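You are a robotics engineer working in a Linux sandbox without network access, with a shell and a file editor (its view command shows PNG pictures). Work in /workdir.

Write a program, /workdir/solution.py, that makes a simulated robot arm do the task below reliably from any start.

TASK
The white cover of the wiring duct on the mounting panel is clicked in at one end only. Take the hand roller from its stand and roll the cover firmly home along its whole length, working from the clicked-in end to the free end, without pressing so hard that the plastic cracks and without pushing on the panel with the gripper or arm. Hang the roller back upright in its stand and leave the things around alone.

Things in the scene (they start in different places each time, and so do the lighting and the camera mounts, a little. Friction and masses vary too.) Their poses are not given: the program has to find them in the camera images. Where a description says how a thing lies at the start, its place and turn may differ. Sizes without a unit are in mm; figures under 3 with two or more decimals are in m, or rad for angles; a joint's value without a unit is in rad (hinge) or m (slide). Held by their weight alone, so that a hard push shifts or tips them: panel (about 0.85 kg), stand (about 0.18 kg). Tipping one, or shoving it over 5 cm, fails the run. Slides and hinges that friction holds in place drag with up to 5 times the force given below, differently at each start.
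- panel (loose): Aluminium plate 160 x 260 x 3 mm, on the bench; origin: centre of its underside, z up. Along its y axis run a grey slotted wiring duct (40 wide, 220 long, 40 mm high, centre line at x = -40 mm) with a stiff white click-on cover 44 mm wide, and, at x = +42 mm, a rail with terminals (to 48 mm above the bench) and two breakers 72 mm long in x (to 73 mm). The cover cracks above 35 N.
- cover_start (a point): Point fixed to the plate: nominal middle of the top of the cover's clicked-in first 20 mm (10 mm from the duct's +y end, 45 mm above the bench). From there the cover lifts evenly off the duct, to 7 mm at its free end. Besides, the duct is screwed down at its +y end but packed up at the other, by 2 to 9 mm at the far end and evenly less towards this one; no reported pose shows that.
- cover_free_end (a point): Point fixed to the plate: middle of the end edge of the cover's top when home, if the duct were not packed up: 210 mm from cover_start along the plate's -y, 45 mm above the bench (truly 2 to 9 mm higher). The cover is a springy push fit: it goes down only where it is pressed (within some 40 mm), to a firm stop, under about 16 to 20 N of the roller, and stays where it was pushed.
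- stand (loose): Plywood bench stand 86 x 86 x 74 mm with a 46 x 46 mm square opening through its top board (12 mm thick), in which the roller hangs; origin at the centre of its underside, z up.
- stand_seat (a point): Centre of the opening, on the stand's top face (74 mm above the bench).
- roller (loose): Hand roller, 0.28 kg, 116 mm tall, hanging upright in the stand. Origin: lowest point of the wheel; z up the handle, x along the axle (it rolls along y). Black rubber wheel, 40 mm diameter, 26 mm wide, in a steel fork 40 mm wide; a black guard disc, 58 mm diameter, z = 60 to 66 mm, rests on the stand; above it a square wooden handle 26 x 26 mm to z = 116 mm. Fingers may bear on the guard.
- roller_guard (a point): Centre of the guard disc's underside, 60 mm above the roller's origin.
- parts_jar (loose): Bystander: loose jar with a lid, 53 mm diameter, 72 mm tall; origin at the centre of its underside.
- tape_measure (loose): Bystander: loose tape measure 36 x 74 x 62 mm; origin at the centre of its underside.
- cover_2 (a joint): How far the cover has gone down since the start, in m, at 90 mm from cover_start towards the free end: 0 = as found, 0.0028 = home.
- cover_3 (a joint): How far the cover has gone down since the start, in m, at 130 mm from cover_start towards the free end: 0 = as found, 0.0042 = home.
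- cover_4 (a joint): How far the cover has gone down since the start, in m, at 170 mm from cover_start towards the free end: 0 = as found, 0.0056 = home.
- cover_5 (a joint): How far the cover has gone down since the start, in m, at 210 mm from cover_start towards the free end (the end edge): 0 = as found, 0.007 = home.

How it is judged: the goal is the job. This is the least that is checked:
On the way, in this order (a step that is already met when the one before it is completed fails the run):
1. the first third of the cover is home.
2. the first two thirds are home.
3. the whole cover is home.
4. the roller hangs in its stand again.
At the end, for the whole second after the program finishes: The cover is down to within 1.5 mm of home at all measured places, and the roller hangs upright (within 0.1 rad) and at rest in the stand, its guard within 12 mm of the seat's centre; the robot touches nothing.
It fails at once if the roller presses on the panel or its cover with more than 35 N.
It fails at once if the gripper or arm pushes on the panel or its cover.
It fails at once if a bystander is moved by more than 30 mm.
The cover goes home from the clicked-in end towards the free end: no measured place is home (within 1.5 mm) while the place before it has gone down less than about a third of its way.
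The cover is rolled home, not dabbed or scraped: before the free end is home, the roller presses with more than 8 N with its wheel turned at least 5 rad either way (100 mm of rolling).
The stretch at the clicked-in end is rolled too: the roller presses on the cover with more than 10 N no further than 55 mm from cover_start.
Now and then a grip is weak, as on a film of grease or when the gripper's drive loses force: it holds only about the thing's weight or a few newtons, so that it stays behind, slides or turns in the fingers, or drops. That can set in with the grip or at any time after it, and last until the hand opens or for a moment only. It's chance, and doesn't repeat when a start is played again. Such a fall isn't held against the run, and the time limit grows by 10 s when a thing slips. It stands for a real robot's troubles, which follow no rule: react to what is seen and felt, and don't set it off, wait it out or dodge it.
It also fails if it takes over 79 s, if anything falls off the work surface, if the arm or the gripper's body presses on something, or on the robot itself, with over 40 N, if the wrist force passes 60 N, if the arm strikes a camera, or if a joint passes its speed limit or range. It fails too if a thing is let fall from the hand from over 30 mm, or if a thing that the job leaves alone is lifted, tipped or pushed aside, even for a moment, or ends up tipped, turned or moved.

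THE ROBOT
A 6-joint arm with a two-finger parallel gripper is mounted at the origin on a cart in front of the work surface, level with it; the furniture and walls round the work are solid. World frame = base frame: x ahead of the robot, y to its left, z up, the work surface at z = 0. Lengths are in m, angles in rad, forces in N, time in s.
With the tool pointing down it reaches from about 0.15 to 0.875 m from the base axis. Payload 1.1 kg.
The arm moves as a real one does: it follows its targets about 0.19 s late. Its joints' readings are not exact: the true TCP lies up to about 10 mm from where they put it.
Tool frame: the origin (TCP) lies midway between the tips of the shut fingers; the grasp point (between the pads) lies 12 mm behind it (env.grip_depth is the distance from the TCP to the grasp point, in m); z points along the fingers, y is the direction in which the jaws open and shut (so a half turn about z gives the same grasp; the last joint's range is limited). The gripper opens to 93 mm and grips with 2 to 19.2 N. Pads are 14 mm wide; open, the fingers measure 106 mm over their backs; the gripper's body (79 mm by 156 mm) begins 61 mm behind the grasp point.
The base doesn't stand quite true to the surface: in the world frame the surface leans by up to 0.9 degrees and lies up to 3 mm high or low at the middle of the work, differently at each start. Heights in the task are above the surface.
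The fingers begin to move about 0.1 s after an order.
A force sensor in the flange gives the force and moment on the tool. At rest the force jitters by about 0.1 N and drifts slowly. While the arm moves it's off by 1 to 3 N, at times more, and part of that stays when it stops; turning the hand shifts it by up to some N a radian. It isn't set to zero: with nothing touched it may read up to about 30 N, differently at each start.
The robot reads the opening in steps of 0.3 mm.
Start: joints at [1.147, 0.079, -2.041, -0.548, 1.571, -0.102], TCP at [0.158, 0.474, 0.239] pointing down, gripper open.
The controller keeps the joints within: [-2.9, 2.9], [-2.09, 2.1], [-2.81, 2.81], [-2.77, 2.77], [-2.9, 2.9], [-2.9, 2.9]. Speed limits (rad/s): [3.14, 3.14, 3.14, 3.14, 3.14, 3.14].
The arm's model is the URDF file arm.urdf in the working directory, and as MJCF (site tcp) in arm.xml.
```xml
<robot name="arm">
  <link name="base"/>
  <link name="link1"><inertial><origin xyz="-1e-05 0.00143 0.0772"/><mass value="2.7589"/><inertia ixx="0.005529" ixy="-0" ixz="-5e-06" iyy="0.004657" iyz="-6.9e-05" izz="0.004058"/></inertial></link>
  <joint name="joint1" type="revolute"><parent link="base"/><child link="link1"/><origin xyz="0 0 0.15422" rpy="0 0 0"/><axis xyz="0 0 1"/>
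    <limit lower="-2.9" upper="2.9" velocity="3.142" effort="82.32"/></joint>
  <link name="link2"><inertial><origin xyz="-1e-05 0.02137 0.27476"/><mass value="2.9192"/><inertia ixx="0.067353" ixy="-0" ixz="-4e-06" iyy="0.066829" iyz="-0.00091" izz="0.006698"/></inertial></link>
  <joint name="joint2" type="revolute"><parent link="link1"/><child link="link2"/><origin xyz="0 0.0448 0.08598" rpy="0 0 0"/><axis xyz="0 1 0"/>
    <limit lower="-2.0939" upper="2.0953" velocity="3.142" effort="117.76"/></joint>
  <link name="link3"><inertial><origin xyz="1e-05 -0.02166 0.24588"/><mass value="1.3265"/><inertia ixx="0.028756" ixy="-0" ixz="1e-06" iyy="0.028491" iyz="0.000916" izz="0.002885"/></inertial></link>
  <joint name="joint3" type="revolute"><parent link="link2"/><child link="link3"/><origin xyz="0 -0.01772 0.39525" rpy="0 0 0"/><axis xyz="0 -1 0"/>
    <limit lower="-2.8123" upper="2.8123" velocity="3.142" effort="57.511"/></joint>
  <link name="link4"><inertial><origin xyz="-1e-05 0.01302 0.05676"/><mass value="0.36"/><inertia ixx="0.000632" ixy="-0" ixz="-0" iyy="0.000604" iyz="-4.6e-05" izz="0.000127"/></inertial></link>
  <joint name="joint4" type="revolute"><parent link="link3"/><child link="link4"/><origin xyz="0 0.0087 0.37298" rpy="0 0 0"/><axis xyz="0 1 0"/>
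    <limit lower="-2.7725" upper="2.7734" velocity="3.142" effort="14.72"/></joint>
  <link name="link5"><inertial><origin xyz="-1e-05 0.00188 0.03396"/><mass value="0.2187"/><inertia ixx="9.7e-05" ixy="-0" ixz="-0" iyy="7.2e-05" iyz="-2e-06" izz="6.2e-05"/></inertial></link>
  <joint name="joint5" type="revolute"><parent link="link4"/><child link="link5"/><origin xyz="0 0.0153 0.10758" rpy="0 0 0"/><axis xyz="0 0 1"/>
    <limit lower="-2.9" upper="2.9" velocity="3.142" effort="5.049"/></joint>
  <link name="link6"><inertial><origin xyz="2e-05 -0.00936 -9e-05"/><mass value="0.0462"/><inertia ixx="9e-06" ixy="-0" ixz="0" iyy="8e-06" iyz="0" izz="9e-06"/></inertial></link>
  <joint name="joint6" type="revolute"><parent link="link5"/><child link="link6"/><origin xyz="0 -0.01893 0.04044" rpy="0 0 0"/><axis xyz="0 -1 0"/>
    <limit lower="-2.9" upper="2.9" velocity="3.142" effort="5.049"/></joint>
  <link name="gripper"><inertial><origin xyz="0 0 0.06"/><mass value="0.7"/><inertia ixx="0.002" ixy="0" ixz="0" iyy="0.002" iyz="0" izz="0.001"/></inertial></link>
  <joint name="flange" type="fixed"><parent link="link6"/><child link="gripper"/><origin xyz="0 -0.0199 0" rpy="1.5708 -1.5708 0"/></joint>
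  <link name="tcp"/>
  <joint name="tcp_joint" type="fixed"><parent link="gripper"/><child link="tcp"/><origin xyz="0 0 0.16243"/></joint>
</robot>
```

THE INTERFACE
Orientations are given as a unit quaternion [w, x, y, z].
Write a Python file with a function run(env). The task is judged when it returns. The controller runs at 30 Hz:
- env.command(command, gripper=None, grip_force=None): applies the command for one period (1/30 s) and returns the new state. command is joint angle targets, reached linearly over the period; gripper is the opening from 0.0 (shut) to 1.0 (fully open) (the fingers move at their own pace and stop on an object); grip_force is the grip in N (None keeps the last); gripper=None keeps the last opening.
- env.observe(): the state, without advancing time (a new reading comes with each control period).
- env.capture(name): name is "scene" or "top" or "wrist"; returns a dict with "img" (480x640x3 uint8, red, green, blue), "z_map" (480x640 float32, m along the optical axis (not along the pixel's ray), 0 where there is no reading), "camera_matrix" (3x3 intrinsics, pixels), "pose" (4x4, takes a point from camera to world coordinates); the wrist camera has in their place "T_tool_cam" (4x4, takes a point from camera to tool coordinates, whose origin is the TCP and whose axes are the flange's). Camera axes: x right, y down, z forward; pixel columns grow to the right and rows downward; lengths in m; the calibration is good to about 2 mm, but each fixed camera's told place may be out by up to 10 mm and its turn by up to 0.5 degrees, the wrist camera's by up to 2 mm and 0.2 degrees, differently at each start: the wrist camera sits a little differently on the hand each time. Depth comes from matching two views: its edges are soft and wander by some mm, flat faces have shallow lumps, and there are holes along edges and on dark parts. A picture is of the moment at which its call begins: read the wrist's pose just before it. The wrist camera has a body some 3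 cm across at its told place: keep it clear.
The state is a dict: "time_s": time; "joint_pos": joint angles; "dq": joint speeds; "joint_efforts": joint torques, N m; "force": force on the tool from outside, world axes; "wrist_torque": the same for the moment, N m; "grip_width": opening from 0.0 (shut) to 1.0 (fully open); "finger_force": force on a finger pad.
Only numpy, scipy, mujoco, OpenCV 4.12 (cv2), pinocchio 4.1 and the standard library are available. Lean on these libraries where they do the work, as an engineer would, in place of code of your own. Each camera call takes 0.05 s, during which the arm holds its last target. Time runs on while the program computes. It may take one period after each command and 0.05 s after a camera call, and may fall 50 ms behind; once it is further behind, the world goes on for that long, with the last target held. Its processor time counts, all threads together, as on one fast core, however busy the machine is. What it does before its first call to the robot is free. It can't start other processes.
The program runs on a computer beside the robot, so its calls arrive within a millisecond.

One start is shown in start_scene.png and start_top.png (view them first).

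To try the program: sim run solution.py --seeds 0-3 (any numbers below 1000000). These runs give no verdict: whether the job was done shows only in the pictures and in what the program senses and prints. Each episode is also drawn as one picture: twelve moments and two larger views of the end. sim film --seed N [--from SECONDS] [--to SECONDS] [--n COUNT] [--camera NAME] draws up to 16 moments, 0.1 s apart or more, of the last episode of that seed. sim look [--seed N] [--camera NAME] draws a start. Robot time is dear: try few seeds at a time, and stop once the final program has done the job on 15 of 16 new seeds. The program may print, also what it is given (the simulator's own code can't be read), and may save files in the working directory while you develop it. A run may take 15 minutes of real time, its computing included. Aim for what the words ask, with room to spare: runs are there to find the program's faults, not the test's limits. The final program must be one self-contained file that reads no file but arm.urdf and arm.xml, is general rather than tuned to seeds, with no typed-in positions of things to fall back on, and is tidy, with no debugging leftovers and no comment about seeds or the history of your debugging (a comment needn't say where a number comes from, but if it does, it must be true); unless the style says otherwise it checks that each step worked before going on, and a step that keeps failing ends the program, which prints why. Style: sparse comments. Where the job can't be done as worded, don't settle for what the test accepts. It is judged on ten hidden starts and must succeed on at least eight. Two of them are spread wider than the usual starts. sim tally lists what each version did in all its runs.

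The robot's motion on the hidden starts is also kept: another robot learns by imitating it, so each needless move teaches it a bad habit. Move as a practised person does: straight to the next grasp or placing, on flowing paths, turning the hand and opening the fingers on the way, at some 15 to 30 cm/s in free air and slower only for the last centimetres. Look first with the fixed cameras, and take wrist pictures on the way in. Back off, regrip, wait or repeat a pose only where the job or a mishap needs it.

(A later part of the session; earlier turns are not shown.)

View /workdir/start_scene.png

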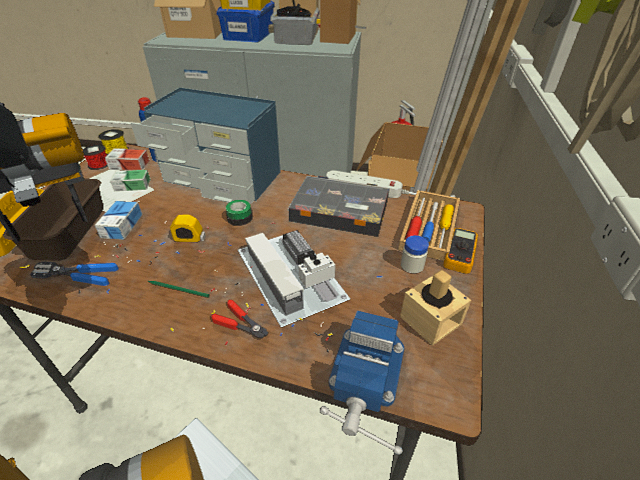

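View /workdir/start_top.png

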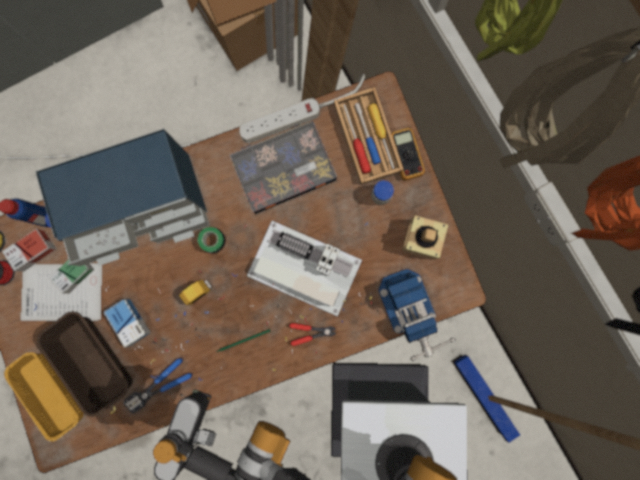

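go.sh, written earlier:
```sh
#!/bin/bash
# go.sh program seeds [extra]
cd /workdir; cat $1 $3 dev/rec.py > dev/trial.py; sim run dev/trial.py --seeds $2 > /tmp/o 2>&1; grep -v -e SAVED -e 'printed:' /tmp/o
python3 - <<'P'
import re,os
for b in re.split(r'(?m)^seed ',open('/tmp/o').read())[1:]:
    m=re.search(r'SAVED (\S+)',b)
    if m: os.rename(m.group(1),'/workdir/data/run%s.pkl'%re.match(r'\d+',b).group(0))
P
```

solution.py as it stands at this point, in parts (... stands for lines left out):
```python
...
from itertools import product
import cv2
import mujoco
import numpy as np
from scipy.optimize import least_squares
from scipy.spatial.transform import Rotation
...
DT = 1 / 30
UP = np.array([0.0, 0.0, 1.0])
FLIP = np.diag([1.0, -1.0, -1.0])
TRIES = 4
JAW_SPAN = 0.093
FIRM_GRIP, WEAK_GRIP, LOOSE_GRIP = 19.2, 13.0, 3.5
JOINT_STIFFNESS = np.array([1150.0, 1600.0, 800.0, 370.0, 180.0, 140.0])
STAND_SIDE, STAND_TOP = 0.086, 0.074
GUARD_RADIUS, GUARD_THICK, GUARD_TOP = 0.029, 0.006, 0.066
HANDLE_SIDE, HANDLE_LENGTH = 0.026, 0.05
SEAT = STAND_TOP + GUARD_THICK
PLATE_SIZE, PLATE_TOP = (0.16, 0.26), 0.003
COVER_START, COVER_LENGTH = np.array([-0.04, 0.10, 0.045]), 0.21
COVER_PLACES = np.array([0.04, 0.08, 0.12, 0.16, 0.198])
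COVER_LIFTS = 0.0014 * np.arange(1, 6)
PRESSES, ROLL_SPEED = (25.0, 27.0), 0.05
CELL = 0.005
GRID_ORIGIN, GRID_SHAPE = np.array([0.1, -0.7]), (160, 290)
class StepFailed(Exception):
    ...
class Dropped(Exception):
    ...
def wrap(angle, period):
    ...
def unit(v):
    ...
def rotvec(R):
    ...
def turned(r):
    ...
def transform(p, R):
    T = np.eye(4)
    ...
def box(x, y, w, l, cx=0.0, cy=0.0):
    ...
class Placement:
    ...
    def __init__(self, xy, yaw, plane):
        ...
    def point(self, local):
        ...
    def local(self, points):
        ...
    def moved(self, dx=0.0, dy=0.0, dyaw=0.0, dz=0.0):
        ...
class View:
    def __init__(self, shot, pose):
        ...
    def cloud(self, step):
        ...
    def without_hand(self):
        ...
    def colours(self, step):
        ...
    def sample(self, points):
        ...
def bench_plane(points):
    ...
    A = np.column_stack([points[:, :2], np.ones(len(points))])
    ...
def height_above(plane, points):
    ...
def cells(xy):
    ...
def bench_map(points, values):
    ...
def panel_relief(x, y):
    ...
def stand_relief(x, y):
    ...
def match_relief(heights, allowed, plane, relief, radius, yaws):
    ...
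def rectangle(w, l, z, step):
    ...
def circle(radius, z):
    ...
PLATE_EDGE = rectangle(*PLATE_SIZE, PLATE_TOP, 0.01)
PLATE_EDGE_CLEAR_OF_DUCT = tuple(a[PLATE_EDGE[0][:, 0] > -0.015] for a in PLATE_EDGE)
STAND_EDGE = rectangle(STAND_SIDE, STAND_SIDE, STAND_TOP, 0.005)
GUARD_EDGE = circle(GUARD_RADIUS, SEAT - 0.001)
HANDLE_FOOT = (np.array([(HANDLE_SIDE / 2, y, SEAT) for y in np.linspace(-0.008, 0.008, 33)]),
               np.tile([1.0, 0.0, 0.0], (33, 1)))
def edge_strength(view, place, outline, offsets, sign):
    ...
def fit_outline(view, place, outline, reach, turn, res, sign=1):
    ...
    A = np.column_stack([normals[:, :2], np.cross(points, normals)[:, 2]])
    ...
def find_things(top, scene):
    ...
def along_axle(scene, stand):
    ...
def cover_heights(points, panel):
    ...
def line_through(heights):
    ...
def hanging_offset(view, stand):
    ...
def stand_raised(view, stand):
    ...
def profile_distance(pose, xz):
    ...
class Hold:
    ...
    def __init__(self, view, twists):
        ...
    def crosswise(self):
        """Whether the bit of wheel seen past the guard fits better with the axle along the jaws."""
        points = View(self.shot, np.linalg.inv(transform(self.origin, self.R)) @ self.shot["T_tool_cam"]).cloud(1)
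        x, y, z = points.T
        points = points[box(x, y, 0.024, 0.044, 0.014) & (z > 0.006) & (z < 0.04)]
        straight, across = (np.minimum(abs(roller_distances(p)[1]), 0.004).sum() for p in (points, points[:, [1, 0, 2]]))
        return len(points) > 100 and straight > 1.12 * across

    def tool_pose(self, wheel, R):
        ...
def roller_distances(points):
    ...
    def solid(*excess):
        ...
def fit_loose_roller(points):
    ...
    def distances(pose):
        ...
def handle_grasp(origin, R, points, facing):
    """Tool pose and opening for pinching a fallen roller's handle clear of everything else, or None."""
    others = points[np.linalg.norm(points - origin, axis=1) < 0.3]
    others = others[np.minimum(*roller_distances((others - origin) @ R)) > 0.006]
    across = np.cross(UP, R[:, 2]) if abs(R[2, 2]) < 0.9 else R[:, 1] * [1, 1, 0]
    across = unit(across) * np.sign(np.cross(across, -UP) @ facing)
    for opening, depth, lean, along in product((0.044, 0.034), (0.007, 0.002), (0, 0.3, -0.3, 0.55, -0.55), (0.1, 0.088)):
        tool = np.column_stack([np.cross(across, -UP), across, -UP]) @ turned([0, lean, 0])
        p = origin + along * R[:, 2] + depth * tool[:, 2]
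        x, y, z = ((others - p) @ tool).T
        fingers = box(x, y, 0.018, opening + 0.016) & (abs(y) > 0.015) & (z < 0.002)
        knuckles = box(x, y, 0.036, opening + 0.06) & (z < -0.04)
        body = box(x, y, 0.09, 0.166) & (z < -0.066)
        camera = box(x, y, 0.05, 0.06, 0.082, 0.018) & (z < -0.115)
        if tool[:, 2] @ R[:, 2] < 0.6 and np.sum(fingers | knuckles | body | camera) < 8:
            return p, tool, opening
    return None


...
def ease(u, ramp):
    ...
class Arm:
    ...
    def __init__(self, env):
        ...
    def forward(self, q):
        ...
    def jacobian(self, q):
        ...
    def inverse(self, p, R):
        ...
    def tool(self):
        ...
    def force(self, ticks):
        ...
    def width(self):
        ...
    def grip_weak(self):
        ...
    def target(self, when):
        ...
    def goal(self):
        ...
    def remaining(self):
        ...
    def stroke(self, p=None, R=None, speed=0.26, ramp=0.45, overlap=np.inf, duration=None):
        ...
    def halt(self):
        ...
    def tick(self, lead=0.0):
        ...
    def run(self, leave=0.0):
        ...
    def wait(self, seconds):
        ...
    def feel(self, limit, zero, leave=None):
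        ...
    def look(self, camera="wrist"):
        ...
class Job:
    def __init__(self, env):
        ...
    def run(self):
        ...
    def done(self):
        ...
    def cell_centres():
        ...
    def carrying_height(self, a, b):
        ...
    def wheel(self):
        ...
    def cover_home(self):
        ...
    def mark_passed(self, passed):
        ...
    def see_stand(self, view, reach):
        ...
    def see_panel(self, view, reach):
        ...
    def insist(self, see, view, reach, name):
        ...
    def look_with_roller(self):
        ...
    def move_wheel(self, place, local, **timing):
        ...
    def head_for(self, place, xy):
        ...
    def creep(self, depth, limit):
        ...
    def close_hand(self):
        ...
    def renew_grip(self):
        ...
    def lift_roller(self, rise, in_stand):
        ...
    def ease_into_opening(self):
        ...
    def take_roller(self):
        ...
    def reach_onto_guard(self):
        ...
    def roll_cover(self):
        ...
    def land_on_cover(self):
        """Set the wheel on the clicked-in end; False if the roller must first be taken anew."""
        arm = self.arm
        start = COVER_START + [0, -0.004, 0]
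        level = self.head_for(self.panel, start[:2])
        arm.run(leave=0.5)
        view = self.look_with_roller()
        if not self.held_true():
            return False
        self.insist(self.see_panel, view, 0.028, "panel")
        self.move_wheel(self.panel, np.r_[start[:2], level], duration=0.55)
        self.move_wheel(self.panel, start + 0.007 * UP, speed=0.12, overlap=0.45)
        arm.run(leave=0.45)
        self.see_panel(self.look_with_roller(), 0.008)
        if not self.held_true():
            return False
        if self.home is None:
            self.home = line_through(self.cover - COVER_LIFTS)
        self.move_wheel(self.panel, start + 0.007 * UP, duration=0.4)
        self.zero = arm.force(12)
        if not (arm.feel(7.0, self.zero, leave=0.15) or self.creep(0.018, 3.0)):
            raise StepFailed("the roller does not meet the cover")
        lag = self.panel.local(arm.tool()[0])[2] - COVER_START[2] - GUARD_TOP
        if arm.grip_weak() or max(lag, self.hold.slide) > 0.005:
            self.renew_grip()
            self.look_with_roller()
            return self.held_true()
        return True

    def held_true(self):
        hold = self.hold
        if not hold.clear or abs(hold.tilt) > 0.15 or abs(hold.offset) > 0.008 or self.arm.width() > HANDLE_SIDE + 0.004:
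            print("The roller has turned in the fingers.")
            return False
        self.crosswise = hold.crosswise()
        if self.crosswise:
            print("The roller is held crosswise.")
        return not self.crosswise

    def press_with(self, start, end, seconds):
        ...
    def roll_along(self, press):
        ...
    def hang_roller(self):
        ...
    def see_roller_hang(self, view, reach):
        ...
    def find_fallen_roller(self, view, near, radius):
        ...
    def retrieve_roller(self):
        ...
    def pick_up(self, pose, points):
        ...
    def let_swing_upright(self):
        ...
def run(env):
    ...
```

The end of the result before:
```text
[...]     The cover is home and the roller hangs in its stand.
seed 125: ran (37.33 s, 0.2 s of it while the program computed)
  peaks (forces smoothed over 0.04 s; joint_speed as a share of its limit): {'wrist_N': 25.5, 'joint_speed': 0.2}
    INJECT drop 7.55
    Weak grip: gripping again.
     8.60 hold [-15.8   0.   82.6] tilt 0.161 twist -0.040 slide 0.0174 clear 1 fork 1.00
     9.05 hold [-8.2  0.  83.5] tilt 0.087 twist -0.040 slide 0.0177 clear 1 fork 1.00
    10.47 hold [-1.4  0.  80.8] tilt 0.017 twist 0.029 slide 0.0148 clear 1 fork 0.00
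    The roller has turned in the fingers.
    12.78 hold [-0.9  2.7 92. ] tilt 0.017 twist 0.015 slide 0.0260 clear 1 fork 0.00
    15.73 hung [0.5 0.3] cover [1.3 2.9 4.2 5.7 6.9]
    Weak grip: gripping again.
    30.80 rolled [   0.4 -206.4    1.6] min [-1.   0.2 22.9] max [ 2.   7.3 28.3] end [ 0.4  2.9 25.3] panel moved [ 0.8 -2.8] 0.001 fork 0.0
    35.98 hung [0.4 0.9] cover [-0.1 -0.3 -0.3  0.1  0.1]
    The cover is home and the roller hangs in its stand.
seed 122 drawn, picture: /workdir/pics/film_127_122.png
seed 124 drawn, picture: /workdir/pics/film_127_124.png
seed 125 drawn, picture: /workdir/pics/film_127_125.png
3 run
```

```bash
cd /workdir && dev/go.sh solution.py 122 "dev/verb.py dev/dbg.py" | cut -c1-170 | grep -v hold; sed -n 585,800p solution.py; awk 'length>120{print FILENAME": "FNR": "length}' solution.py; python3 -m pyflakes solution.py
```

```text
seed 122: ran (22.33 s, 0.22 s of it while the program computed)
  peaks (forces smoothed over 0.04 s; joint_speed as a share of its limit): {'wrist_N': 26.52, 'joint_speed': 0.21}
     2.88 stand True [577.8 -49. ] 0.050
     3.40 stand True [577.1 -49.4] 0.054
     4.92 stand True [576.3 -49.5] 0.053
     8.08 panel True [486.1 267.8] -0.043 None
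     8.70 panel True [485.8 268.1] -0.043 None
    11.95 panel True [485.9 266.9] -0.043 [nan 2.8 4.2 5.5 7. ]
    13.13 panel True [486.3 266.4] -0.043 [-0.1 -0.   4.2  5.3  7. ]
    14.28 panel True [486.5 265.6] -0.043 [-0.1 -0.1  0.   5.3  7. ]
    15.60 rolled [   0.5 -207.9    7.3] min [-1.6  0.2 22.1] max [ 2.7  7.  29.8] end [-0.6  0.2 26.9] panel moved [ 0.8 -2.5] 0.000 fork 0.0
    17.28 panel True [488.1 262.5] -0.042 [-0.3 -0.1  0.  -0.  -0.3]
    18.03 stand True [577.  -49.6] 0.056
    20.98 stand True [576.5 -49.5] 0.056
    20.98 hung [ 0.7 -0.4] cover [-0.3 -0.1  0.  -0.  -0.3]
    The cover is home and the roller hangs in its stand.
seed 122 drawn, picture: /workdir/pics/film_128_122.png
1 run
        self.mapped_panel = self.panel
        self.heights[np.linalg.norm(self.cell_centres() - self.stand.xy, axis=2) < 0.035] = STAND_TOP
        self.hold = self.hung_at = None
        self.twists, self.crosswise = [], False
        self.zero = self.home = None
        self.passes = 0
        self.cover = np.full(len(COVER_PLACES), np.nan)
        self.passed = np.zeros(len(COVER_PLACES), bool)

    def run(self):
        lost = False
        for _ in range(TRIES):
            try:
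                if lost:
                    self.retrieve_roller()
                    lost = False
                if not self.done():
                    self.take_roller()
                    self.roll_cover()
                    self.hang_roller()
                if self.done():
                    return
                if self.passes == len(PRESSES) and not self.cover_home():
                    break
            except Dropped:
                print("The roller slipped out of the hand.")
                lost = True
        raise StepFailed("the roller does not stay in its stand" if self.cover_home() else "the cover is not home")

    def done(self):
        return self.cover_home() and self.hung_at is not None and np.linalg.norm(self.hung_at) < 0.009

    @staticmethod
    def cell_centres():
        return GRID_ORIGIN + np.moveaxis(np.indices(GRID_SHAPE), 0, -1) * CELL

    def carrying_height(self, a, b):
        way, offsets = b[:2] - a[:2], self.cell_centres() - a[:2]
        share = np.clip(offsets @ way / (way @ way + 1e-9), 0, 1)
        near = np.linalg.norm(offsets - share[..., None] * way, axis=2) < 0.05
        return np.max(self.heights[near], initial=STAND_TOP) + 0.022

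    def wheel(self):
        p, R = self.arm.tool()
        return p + R @ self.hold.origin

    def cover_home(self):
        """The wheel has passed every place, most have been seen since, and none stands proud."""
        if not self.passed.all() or np.isfinite(self.cover).sum() < 3:
            return False
        # Rolled twice, a straight cover is on its stop, whatever height was predicted.
        home = self.home if self.passes < 2 else line_through(self.cover)
        return not np.any(self.cover > home(COVER_PLACES) + 0.001)

    def mark_passed(self, passed):
        self.cover[passed & ~self.passed] = np.nan
        self.passed = passed

    def see_stand(self, view, reach):
        points = view.cloud(4)
        stand = Placement(self.stand.xy, self.stand.yaw, bench_plane(points))
        stand, support = fit_outline(view, stand, STAND_EDGE, reach, 0.12, 0.0005)
        x, y, z = stand.local(points).T
        board = box(x, y, 0.076, 0.076) & (np.hypot(x, y) > 0.033) & (abs(z - STAND_TOP) < 0.005)
        if support < 0.42 or board.sum() < 20:
            return False
        self.stand = stand.moved(dz=np.median(z[board]) - STAND_TOP)
        return True

    def see_panel(self, view, reach):
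        points = view.cloud(2)
        panel = Placement(self.panel.xy, self.panel.yaw, bench_plane(points[::7]))
        fitted, support = fit_outline(view, panel, PLATE_EDGE_CLEAR_OF_DUCT, reach, 0.05, 0.0007)
        if support > 0.55:
            self.panel = panel = fitted
        self.cover = np.fmin(self.cover, cover_heights(points, panel))
        return support > 0.55

    def insist(self, see, view, reach, name):
        """Use the picture taken on the way; if it fails, stop and search a wider area."""
        if not see(view, reach):
            self.arm.run()
            view = self.arm.look()
            if not see(view, 0.035):
                raise StepFailed(f"the wrist camera does not find the {name}")
        return view

    def look_with_roller(self):
        view = self.arm.look()
        self.hold = Hold(view, self.twists)
        self.twists = self.hold.twists
        return view

    def move_wheel(self, place, local, **timing):
        self.arm.stroke(*self.hold.tool_pose(place.point(local), place.R), **timing)

    def head_for(self, place, xy):
        """Start carrying the roller to above a spot, rising first if need be."""
        p, R = self.arm.goal()
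        wheel = p + R @ self.hold.origin
        level = self.carrying_height(wheel, place.point(np.r_[xy, 0]))
        lack = level - place.local(wheel)[2]
        if lack > 0.008:
            self.arm.stroke(p + lack * UP, speed=0.15)
        self.move_wheel(place, np.r_[xy, level], overlap=0.45)
        return level

    def creep(self, depth, limit):
        """Close the last few millimetres slowly, until the touch is felt."""
        arm = self.arm
        arm.stroke(arm.goal()[0] - depth * UP, speed=0.013, ramp=0.2, overlap=0.2)
        arm.wait(0.35)
        self.zero = arm.force(6)
        return arm.feel(limit, self.zero)

    def close_hand(self):
        arm = self.arm
        arm.opening, arm.grip = 0.0, FIRM_GRIP
        arm.wait(0.3)
        arm.holding, self.twists = True, []

    def renew_grip(self):
        """With the roller supported, slide the fingers down onto the guard, open a little and shut again."""
        print("Weak grip: gripping again.")
        arm = self.arm
        for grip in (FIRM_GRIP, LOOSE_GRIP):
            self.look_with_roller()
            if grip == LOOSE_GRIP and self.hold.slide < 0.003:
                break
            arm.grip = grip
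            arm.stroke(arm.goal()[0] - (max(self.hold.slide, 0) + 0.01) * UP, speed=0.02, ramp=0.2)
            arm.wait(0.15)
            if not arm.feel(11.0, self.zero):
                raise StepFailed("the fingers do not find the guard")
        arm.opening = HANDLE_SIDE + 0.01
        arm.wait(0.3)
        self.close_hand()

    def lift_roller(self, rise, in_stand):
        """Start lifting; unless the roller, and only it, comes along, set it down again and mend that."""
        arm = self.arm
        back_from_edge = 0.0 if in_stand else 0.025
        for _ in range(TRIES):
            base, hooked = arm.tool()[0], False
            if not arm.grip_weak():
                start = self.ease_into_opening() if in_stand else arm.goal()[0]
                arm.stroke(start + rise * self.stand.R[:, 2], speed=0.15, ramp=0.55, overlap=0.15)
                while arm.tool()[0][2] < base[2] + 0.008 and arm.remaining() > 0 and not arm.grip_weak():
                    arm.tick()
                view = self.look_with_roller()
                hooked = in_stand and stand_raised(view, self.stand)
                if self.hold.slide < 0.005 and not (arm.grip_weak() or hooked):
                    return
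                arm.halt()
                arm.stroke(arm.tool()[0], duration=0.2)
            arm.stroke(base + back_from_edge * self.panel.R[:, 1], speed=0.04, ramp=0.25, overlap=0.1)
            arm.feel(12.0, self.zero)
            back_from_edge = 0.0
            if hooked:
                print("The fork caught under the stand's top: centring it again.")
            else:
                self.renew_grip()
        raise StepFailed("the roller cannot be lifted")

    def ease_into_opening(self):
        """Centre the gripped roller, or its fork would hook the stand, and start it up; returns the centred spot."""
        arm = self.arm
        self.see_stand(self.look_with_roller(), 0.012)
        fork = self.wheel() + 0.048 * arm.tool()[1] @ self.hold.R[:, 2]
        offset = self.stand.R[:, :2] @ self.stand.local(fork)[:2]
        centred = np.r_[(arm.tool()[0] - offset)[:2], arm.goal()[0][2]]
        if np.linalg.norm(offset) > 0.0035:
            arm.stroke(centred + 0.001 * UP, duration=0.6)
            arm.run()
        # As its joints reverse, the arm swings toward its base: start gently and lean the other way.
        arm.stroke(centred + 0.002 * unit(centred * [1, 1, 0]), duration=0.25)
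        arm.stroke(arm.goal()[0] + 0.003 * UP, duration=0.4, ramp=0.15)
        return centred

    def take_roller(self):
        if self.crosswise:
            self.stand = Placement(self.stand.xy, wrap(self.stand.yaw + np.pi / 2, np.pi), self.stand.plane)
            self.crosswise = False
        if not any(self.reach_onto_guard() for _ in range(TRIES)):
            raise StepFailed("the fingers do not come down on the guard")
        self.close_hand()
        self.hung_at = None
        level = self.carrying_height(self.stand.origin, self.panel.point(COVER_START))
        self.lift_roller(level + GUARD_TOP - SEAT, in_stand=True)

    def reach_onto_guard(self):
        """Bring the fingers down either side of the handle; True if their tips then rest on the guard."""
        arm = self.arm
        above = (SEAT + 0.095) * UP
        arm.opening = 0.055
        arm.stroke(self.stand.point(above), self.stand.R @ FLIP, speed=0.28, ramp=0.6)
        arm.run(leave=0.4)
        self.insist(self.see_stand, arm.look(), 0.03, "stand")
        arm.stroke(self.stand.point(above), self.stand.R @ FLIP, duration=0.5)
        arm.stroke(self.stand.point((SEAT + 0.005) * UP), speed=0.15, ramp=0.55, overlap=0.45)
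        arm.run(leave=0.75)
        if not self.see_roller_hang(arm.look(), 0.014):
            raise Dropped
        arm.stroke(self.stand.point(np.r_[self.hung_at, SEAT + 0.005]), self.stand.R @ FLIP, duration=0.45)
        if arm.feel(8.0, arm.force(8), leave=0.3):
            return False
        arm.opening = HANDLE_SIDE + 0.009
        return self.creep(0.014, 2.5)

    def roll_cover(self):
        """Roll until the cover is seen home; ends with the roller on its way to the stand."""
        while self.passes < len(PRESSES) and not self.cover_home() and self.land_on_cover():
            self.roll_along(PRESSES[self.passes])
            self.passes += 1
            wheel = self.wheel()
            rise = self.carrying_height(wheel, self.stand.origin) - self.panel.local(wheel)[2]
solution.py: 368: 121
solution.py: 427: 122
solution.py: 843: 121
```

```bash
cd /workdir && python3 - <<'P'
s=open('solution.py').read()
def rep(a,b):
    global s
    assert s.count(a)==1,a
    s=s.replace(a,b)
rep('''        straight, across = (np.minimum(abs(roller_distances(p)[1]), 0.004).sum() for p in (points, points[:, [1, 0, 2]]))
''','''        straight, across = (np.minimum(abs(roller_distances(p)[1]), 0.004).sum()
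                            for p in (points, points[:, [1, 0, 2]]))
''')
rep('''    for opening, depth, lean, along in product((0.044, 0.034), (0.007, 0.002), (0, 0.3, -0.3, 0.55, -0.55), (0.1, 0.088)):
''','''    leans = (0, 0.3, -0.3, 0.55, -0.55)
    for opening, depth, lean, along in product((0.044, 0.034), (0.007, 0.002), leans, (0.1, 0.088)):
''')
rep('''        hold = self.hold
        if not hold.clear or abs(hold.tilt) > 0.15 or abs(hold.offset) > 0.008 or self.arm.width() > HANDLE_SIDE + 0.004:
''','''        hold, askew = self.hold, self.arm.width() > HANDLE_SIDE + 0.004
        if askew or not hold.clear or abs(hold.tilt) > 0.15 or abs(hold.offset) > 0.008:
''')
rep('''        self.insist(self.see_panel, view, 0.028, "panel")
''','''        self.cover[:] = np.nan
        self.insist(self.see_panel, view, 0.028, "panel")
''')
open('solution.py','w').write(s)
P
python3 -m pyflakes solution.py; md5sum solution.py; dev/go.sh solution.py 200-207 "dev/lift.py dev/dbg.py" | cut -c1-190
```

```text
cfa12343c51b1b471af107ca64a82c1e  solution.py
seed 200: ran (21.54 s, 0.23 s of it while the program computed)
  peaks (forces smoothed over 0.04 s; joint_speed as a share of its limit): {'wrist_N': 26.51, 'joint_speed': 0.2}
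    4.89 hung_at [-1.1 -1.1] offset [ 0.2 -1.1] goal-tool [-0.9 -0.   0. ] stand shift [-0.7 -0.2 -0.5] True
        x [-0.1 -0.2 -0.1 -0.   0.2  0.5  0.8  1.3  1. ]
        y [-0.8 -0.7 -0.6 -0.5 -0.4 -0.4 -0.3 -0.3 -0.2]
    14.88 rolled [  -0.4 -208.1    5.5] min [-2.1 -0.7 22. ] max [ 0.4  6.6 29.2] end [-0.5 -0.7 26.4] panel moved [ 0.2 -3. ] 0.001 fork 0.0
    stand moved [-0.7  0.  -0.2] 0.002
    20.19 hung [ 0.7 -0.2] cover [-0.3 -0.1 -0.1  0.2 -0.2]
    The cover is home and the roller hangs in its stand.
seed 201: ran (22.27 s, 0.22 s of it while the program computed)
  peaks (forces smoothed over 0.04 s; joint_speed as a share of its limit): {'wrist_N': 24.62, 'joint_speed': 0.23}
    4.98 hung_at [1.4 0.1] offset [ 2.4 -1.4] goal-tool [-0.7  0.8 -0. ] stand shift [-0.9 -0.2 -0.4] True
        x [0.9 0.8 0.8 0.7 0.4 0.3 0.4 0.9 0.7]
        y [ 0.3  0.3  0.4  0.4  0.5  0.5  0.1 -0.5 -0.5]
    15.40 rolled [   0.3 -206.6    6. ] min [-0.7  0.7 23.6] max [ 2.1  7.2 26.9] end [ 0.7  2.1 25.2] panel moved [ 1.  -2.2] 0.000 fork 0.0
    stand moved [ 0.  -0.1 -0.1] -0.001
    20.92 hung [ 0.4 -0.7] cover [-0.2 -0.5 -0.4 -0.4 -0. ]
    The cover is home and the roller hangs in its stand.
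seed 202: ran (22.07 s, 0.25 s of it while the program computed)
  peaks (forces smoothed over 0.04 s; joint_speed as a share of its limit): {'wrist_N': 24.82, 'joint_speed': 0.2}
    5.15 hung_at [ 1.1 -0.6] offset [ 2.4 -0.8] goal-tool [-0.8  0.1  0. ] stand shift [-0.4 -0.1 -0.6] True
        x [ 0.1 -0.1 -0.1 -0.2 -0.4 -0.5 -0.1  0.5  1.1]
        y [-0.6 -0.6 -0.6 -0.6 -0.5 -0.3 -0.2 -0.1 -0.1]
    15.33 rolled [   1.4 -207.4    2.7] min [-1.3  0.5 22.7] max [ 2.3  6.8 28.4] end [ 0.1  1.4 26.2] panel moved [ 0.4 -2.6] -0.000 fork 0.0
    stand moved [-0.1  0.1 -0.2] 0.001
    20.72 hung [ 0.1 -0.3] cover [-0.5 -0.3 -0.2 -0.1 -0.2]
    The cover is home and the roller hangs in its stand.
seed 203: ran (22.16 s, 0.23 s of it while the program computed)
  peaks (forces smoothed over 0.04 s; joint_speed as a share of its limit): {'wrist_N': 26.09, 'joint_speed': 0.28}
    5.38 hung_at [ 1.6 -1.1] offset [ 2.2 -3. ] goal-tool [-0.9  0.4  0. ] stand shift [-0.7  0.3 -0.3] True
        x [0.  0.5 0.7 0.7 0.8 0.9 1.1 1.3 1.3]
        y [ 0.3  0.  -0.1 -0.1 -0.2 -0.3 -0.4 -0.6 -0.6]
    15.31 rolled [   0.3 -208.2    3.5] min [-1.5  0.2 22.6] max [ 2.6  6.6 29. ] end [-0.7  0.7 25.8] panel moved [ 0.8 -2.7] 0.001 fork 0.0
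    stand moved [-0.2  0.4  0. ] 0.002
    20.81 hung [ 1.2 -0.1] cover [-0.4 -0.3 -0.2 -0.4 -0.2]
    The cover is home and the roller hangs in its stand.
seed 204: ran (21.33 s, 0.22 s of it while the program computed)
  peaks (forces smoothed over 0.04 s; joint_speed as a share of its limit): {'wrist_N': 24.61, 'joint_speed': 0.2}
    4.82 hung_at [ 0.9 -0.1] offset [ 1.5 -0.9] goal-tool [-0.8  0.3  0. ] stand shift [-0.1 -0.3 -0.6] True
        x [ 0.1 -0.  -0.1 -0.1  0.1  0.3  0.7  1.3  1.1]
        y [ 0.1  0.2  0.2  0.2  0.2  0.1  0.  -0.1  0.1]
    14.80 rolled [  -0.7 -206.6    1.2] min [-1.6  0.2 24.2] max [ 1.4  7.4 27.8] end [-0.1  3.5 24.9] panel moved [ 0.3 -2.7] 0.002 fork 0.0
    stand moved [ 0.1 -0.  -0.1] -0.001
    19.98 hung [ 0.3 -0.3] cover [-0.5 -0.3 -0.2  0.   0.2]
    The cover is home and the roller hangs in its stand.
seed 205: ran (21.55 s, 0.22 s of it while the program computed)
  peaks (forces smoothed over 0.04 s; joint_speed as a share of its limit): {'wrist_N': 25.05, 'joint_speed': 0.22}
    4.95 hung_at [1.6 2. ] offset [2.2 1.8] goal-tool [-0.9  0.2  0. ] stand shift [-0.4 -0.1 -0.3] True
        x [-0.1 -0.2 -0.3 -0.3 -0.3 -0.   0.4  0.8  1.2]
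        y [1.1 1.  0.8 0.7 0.6 0.5 0.3 0.2 0.1]
    14.73 rolled [ 1.00e-01 -2.07e+02  3.80e+00] min [-1.5  0.9 23.5] max [ 1.8  7.4 27.3] end [-0.3  1.6 24.9] panel moved [ 1.1 -3.1] 0.000 fork 0.0
    stand moved [-0.2  0.   0.1] 0.002
    20.20 hung [ 0.4 -0.7] cover [-0.7 -0.5 -0.3 -0.2  nan]
    The cover is home and the roller hangs in its stand.
seed 206: ran (20.94 s, 0.23 s of it while the program computed)
  peaks (forces smoothed over 0.04 s; joint_speed as a share of its limit): {'wrist_N': 25.78, 'joint_speed': 0.35}
    4.66 hung_at [1.6 1.5] offset [2.  0.2] goal-tool [-0.8  0.2  0. ] stand shift [-0.4  0.2 -0.4] True
        x [0.5 0.4 0.3 0.3 0.3 0.5 0.7 1.2 1. ]
        y [ 0.9  1.   0.9  0.8  0.6  0.4  0.1 -0.4 -0.4]
    14.41 rolled [   1.1 -208.4    7.9] min [-1.3  0.1 22.6] max [ 2.2  8.1 28.5] end [-1.1  0.1 26.6] panel moved [ 0.1 -2.1] -0.000 fork 0.0
    stand moved [-0.9  0.2 -0. ] 0.004
    19.59 hung [1.4 0. ] cover [-0.2 -0.1 -0.1 -0.  -0.1]
    The cover is home and the roller hangs in its stand.
seed 207: ran (22.14 s, 0.23 s of it while the program computed)
  peaks (forces smoothed over 0.04 s; joint_speed as a share of its limit): {'wrist_N': 27.0, 'joint_speed': 0.27}
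    5.06 hung_at [1.8 0.6] offset [2.7 0.2] goal-tool [-0.6  0.7 -0. ] stand shift [-0.2 -0.3 -0.6] True
        x [0.7 0.5 0.3 0.2 0.2 0.3 0.6 1.1 0.9]
        y [ 0.9  0.9  0.8  0.7  0.6  0.4  0.1 -0.4 -0.4]
    15.28 rolled [   0.5 -207.8    7. ] min [-1.2  0.4 21.8] max [ 2.3  7.1 29.4] end [-0.4  0.4 26.1] panel moved [ 0.9 -2.3] -0.000 fork 0.0
    stand moved [-0.1 -0.   0.1] 0.002
    20.79 hung [ 0.7 -0. ] cover [-0.4 -0.4 -0.3 -0.3  0.1]
    The cover is home and the roller hangs in its stand.
seed 200 drawn, picture: /workdir/pics/film_136_200.png
seed 201 drawn, picture: /workdir/pics/film_136_201.png
seed 202 drawn, picture: /workdir/pics/film_136_202.png
seed 203 drawn, picture: /workdir/pics/film_136_203.png
seed 204 drawn, picture: /workdir/pics/film_136_204.png
seed 205 drawn, picture: /workdir/pics/film_136_205.png
seed 206 drawn, picture: /workdir/pics/film_136_206.png
seed 207 drawn, picture: /workdir/pics/film_136_207.png
8 run
```

```bash
cd /workdir && sim run solution.py --seeds 208-215
```

```text
seed 208: ran (21.37 s, 0.24 s of it while the program computed)
  peaks (forces smoothed over 0.04 s; joint_speed as a share of its limit): {'wrist_N': 25.75, 'joint_speed': 0.2}
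  printed:
    The cover is home and the roller hangs in its stand.
seed 209: ran (21.72 s, 0.23 s of it while the program computed)
  peaks (forces smoothed over 0.04 s; joint_speed as a share of its limit): {'wrist_N': 24.11, 'joint_speed': 0.19}
  printed:
    The cover is home and the roller hangs in its stand.
seed 210: ran (23.44 s, 0.23 s of it while the program computed)
  peaks (forces smoothed over 0.04 s; joint_speed as a share of its limit): {'wrist_N': 25.44, 'joint_speed': 0.24}
  printed:
    The cover is home and the roller hangs in its stand.
seed 211: ran (22.2 s, 0.22 s of it while the program computed)
  peaks (forces smoothed over 0.04 s; joint_speed as a share of its limit): {'wrist_N': 26.43, 'joint_speed': 0.2}
  printed:
    The cover is home and the roller hangs in its stand.
seed 212: ran (22.41 s, 0.21 s of it while the program computed)
  peaks (forces smoothed over 0.04 s; joint_speed as a share of its limit): {'wrist_N': 25.94, 'joint_speed': 0.23}
  printed:
    The cover is home and the roller hangs in its stand.
seed 213: ran (21.01 s, 0.23 s of it while the program computed)
  peaks (forces smoothed over 0.04 s; joint_speed as a share of its limit): {'wrist_N': 23.71, 'joint_speed': 0.19}
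  printed:
    The cover is home and the roller hangs in its stand.
seed 214: ran (24.08 s, 0.2 s of it while the program computed)
  peaks (forces smoothed over 0.04 s; joint_speed as a share of its limit): {'wrist_N': 25.93, 'joint_speed': 0.25}
  printed:
    Weak grip: gripping again.
    The cover is home and the roller hangs in its stand.
seed 215: ran (21.79 s, 0.21 s of it while the program computed)
  peaks (forces smoothed over 0.04 s; joint_speed as a share of its limit): {'wrist_N': 24.97, 'joint_speed': 0.23}
  printed:
    The cover is home and the roller hangs in its stand.
seed 208 drawn, picture: /workdir/pics/film_144_208.png
seed 209 drawn, picture: /workdir/pics/film_144_209.png
seed 210 drawn, picture: /workdir/pics/film_144_210.png
seed 211 drawn, picture: /workdir/pics/film_144_211.png
seed 212 drawn, picture: /workdir/pics/film_144_212.png
seed 213 drawn, picture: /workdir/pics/film_144_213.png
seed 214 drawn, picture: /workdir/pics/film_144_214.png
seed 215 drawn, picture: /workdir/pics/film_144_215.png
8 run
```

View /workdir/pics/film_144_214.png

View /workdir/pics/film_144_210.png

```bash
cd /workdir && md5sum solution.py; sim tally | tail -60; grep -n '#' solution.py; grep -n -i -e seed -e debug -e 'open(' solution.py
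```

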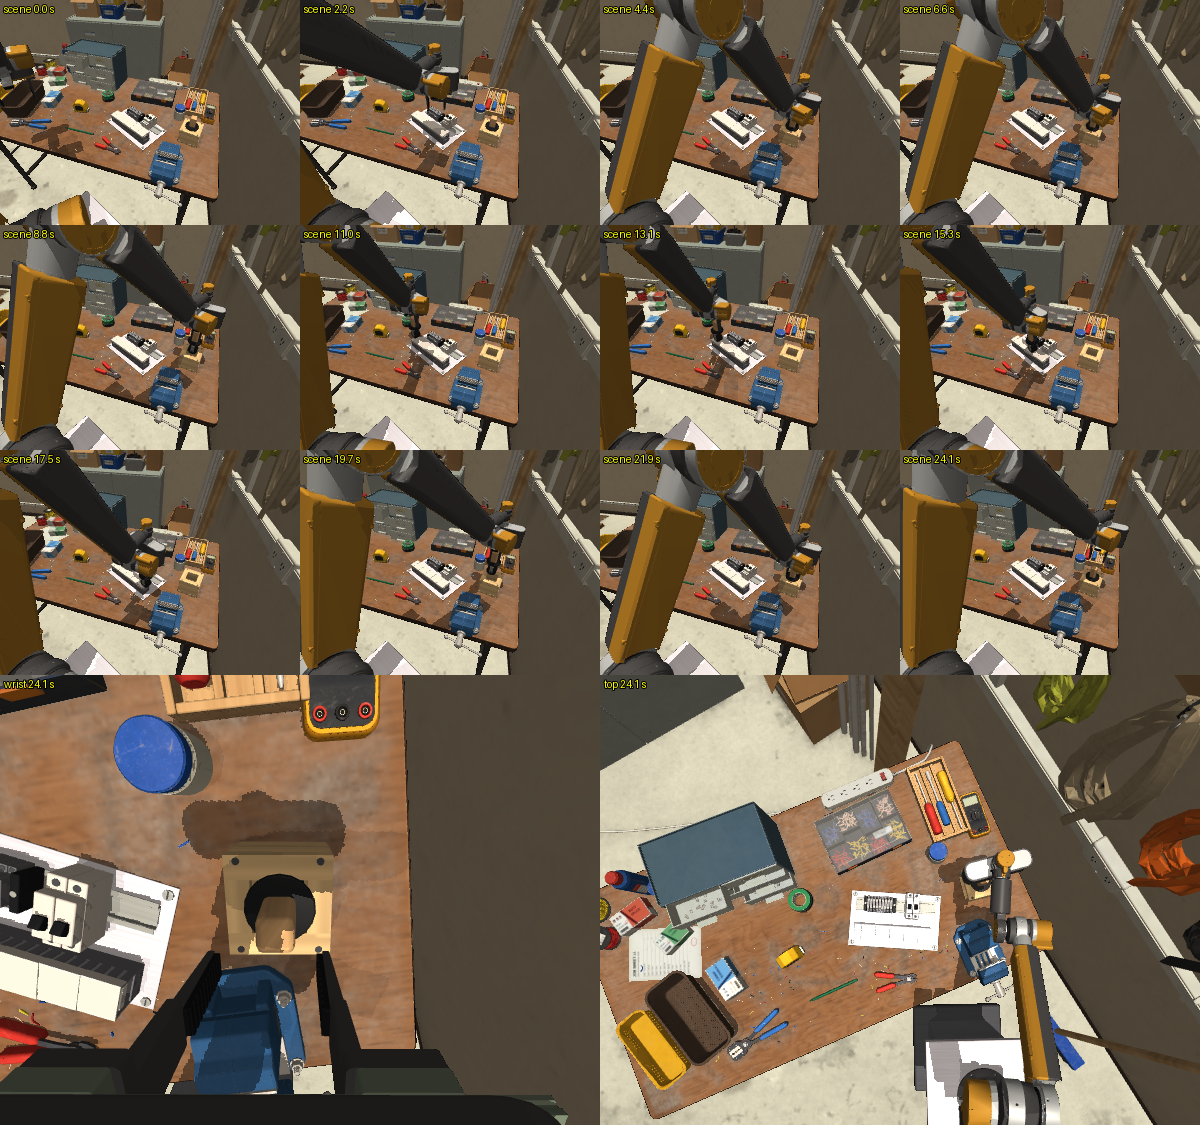

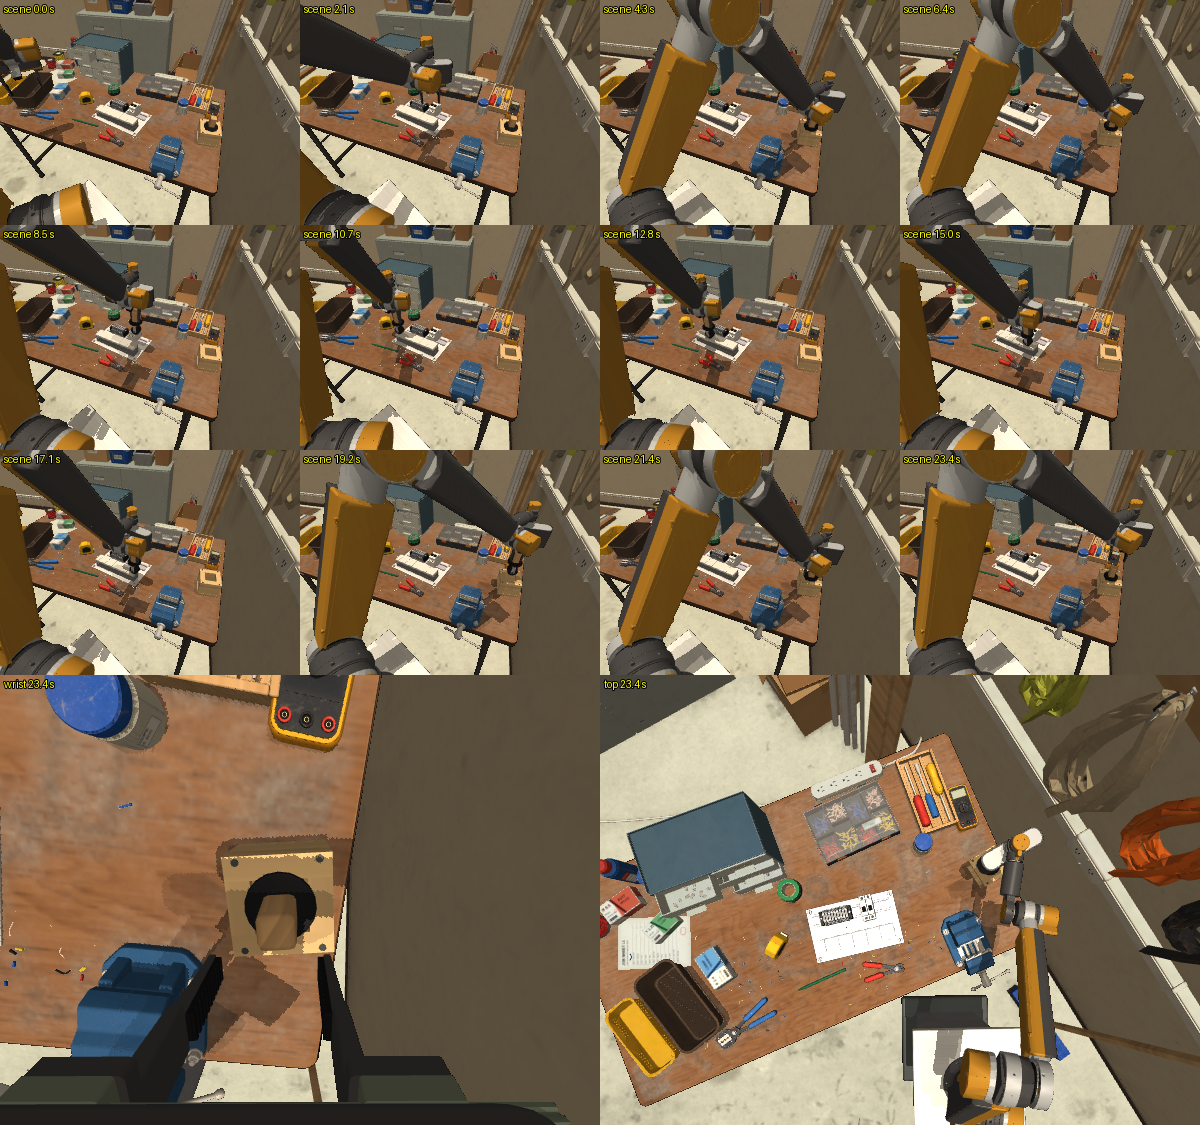

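```text
cfa12343c51b1b471af107ca64a82c1e  solution.py
versions 1-30: 104 runs
version 31, dev/trial.py: 1 runs, on seeds 116; peak wrist force 6 N, highest fall 67 mm, largest shift of a thing to be left alone 0 mm
version 32, dev/trial.py: 1 runs, on seeds 117; peak wrist force 26 N, highest fall 55 mm, largest shift of a thing to be left alone 0 mm
version 33, dev/trial.py: 2 runs, on seeds 31,114; peak wrist force 10 N, highest fall 0 mm, largest shift of a thing to be left alone 0 mm
version 34, dev/trial.py: 4 runs, on seeds 113-116; peak wrist force 26 N, highest fall 0 mm, largest shift of a thing to be left alone 0 mm
version 35, dev/trial.py: 1 runs, on seeds 116; peak wrist force 26 N, highest fall 24 mm, largest shift of a thing to be left alone 0 mm
version 36, dev/trial.py: 4 runs, on seeds 120-123; peak wrist force 49 N, highest fall 42 mm, largest shift of a thing to be left alone 0 mm
version 37, dev/trial.py: 4 runs, on seeds 122-125; peak wrist force 28 N, highest fall 38 mm, largest shift of a thing to be left alone 26 mm
version 38, dev/trial.py: 3 runs, on seeds 126-128; peak wrist force 26 N, highest fall 0 mm, largest shift of a thing to be left alone 0 mm
version 39, dev/trial.py: 3 runs, on seeds 122,124-125; peak wrist force 29 N, highest fall 38 mm, largest shift of a thing to be left alone 0 mm
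version 40, dev/trial.py: 1 runs, on seeds 122; peak wrist force 26 N, highest fall 0 mm, largest shift of a thing to be left alone 0 mm
version 41, dev/trial.py: 8 runs, on seeds 200-207; peak wrist force 27 N, highest fall 0 mm, largest shift of a thing to be left alone 0 mm
version 42, solution.py as it stands: 8 runs, on seeds 208-215; peak wrist force 26 N, highest fall 0 mm, largest shift of a thing to be left alone 0 mm
90:# ---------------------------------------------------------------- seeing
208:    # An edge counts only if the surface just inside it does not lie far below the outline.
355:        # Friction can jam the handle a few degrees askew between the pads.
442:# ---------------------------------------------------------------- moving
536:        # Time lost to a picture is made up just before and after it, so the pace stays even.
542:        # The joints give under the expected load; aiming past that keeps the tool square.
580:# ---------------------------------------------------------------- the job
637:        # Rolled twice, a straight cover is on its stop, whatever height was predicted.
761:        # As its joints reverse, the arm swings toward its base: start gently and lean the other way.
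882:            # The wheel cannot slip sideways, so the hand yields to it and corrects by steering.
896:        # The hand leads the wheel; left there, it would push the wheel over the edge as the load goes.
912:            # Jaws that open while they bear on the guard drag it off centre, so the hand must not press.
```

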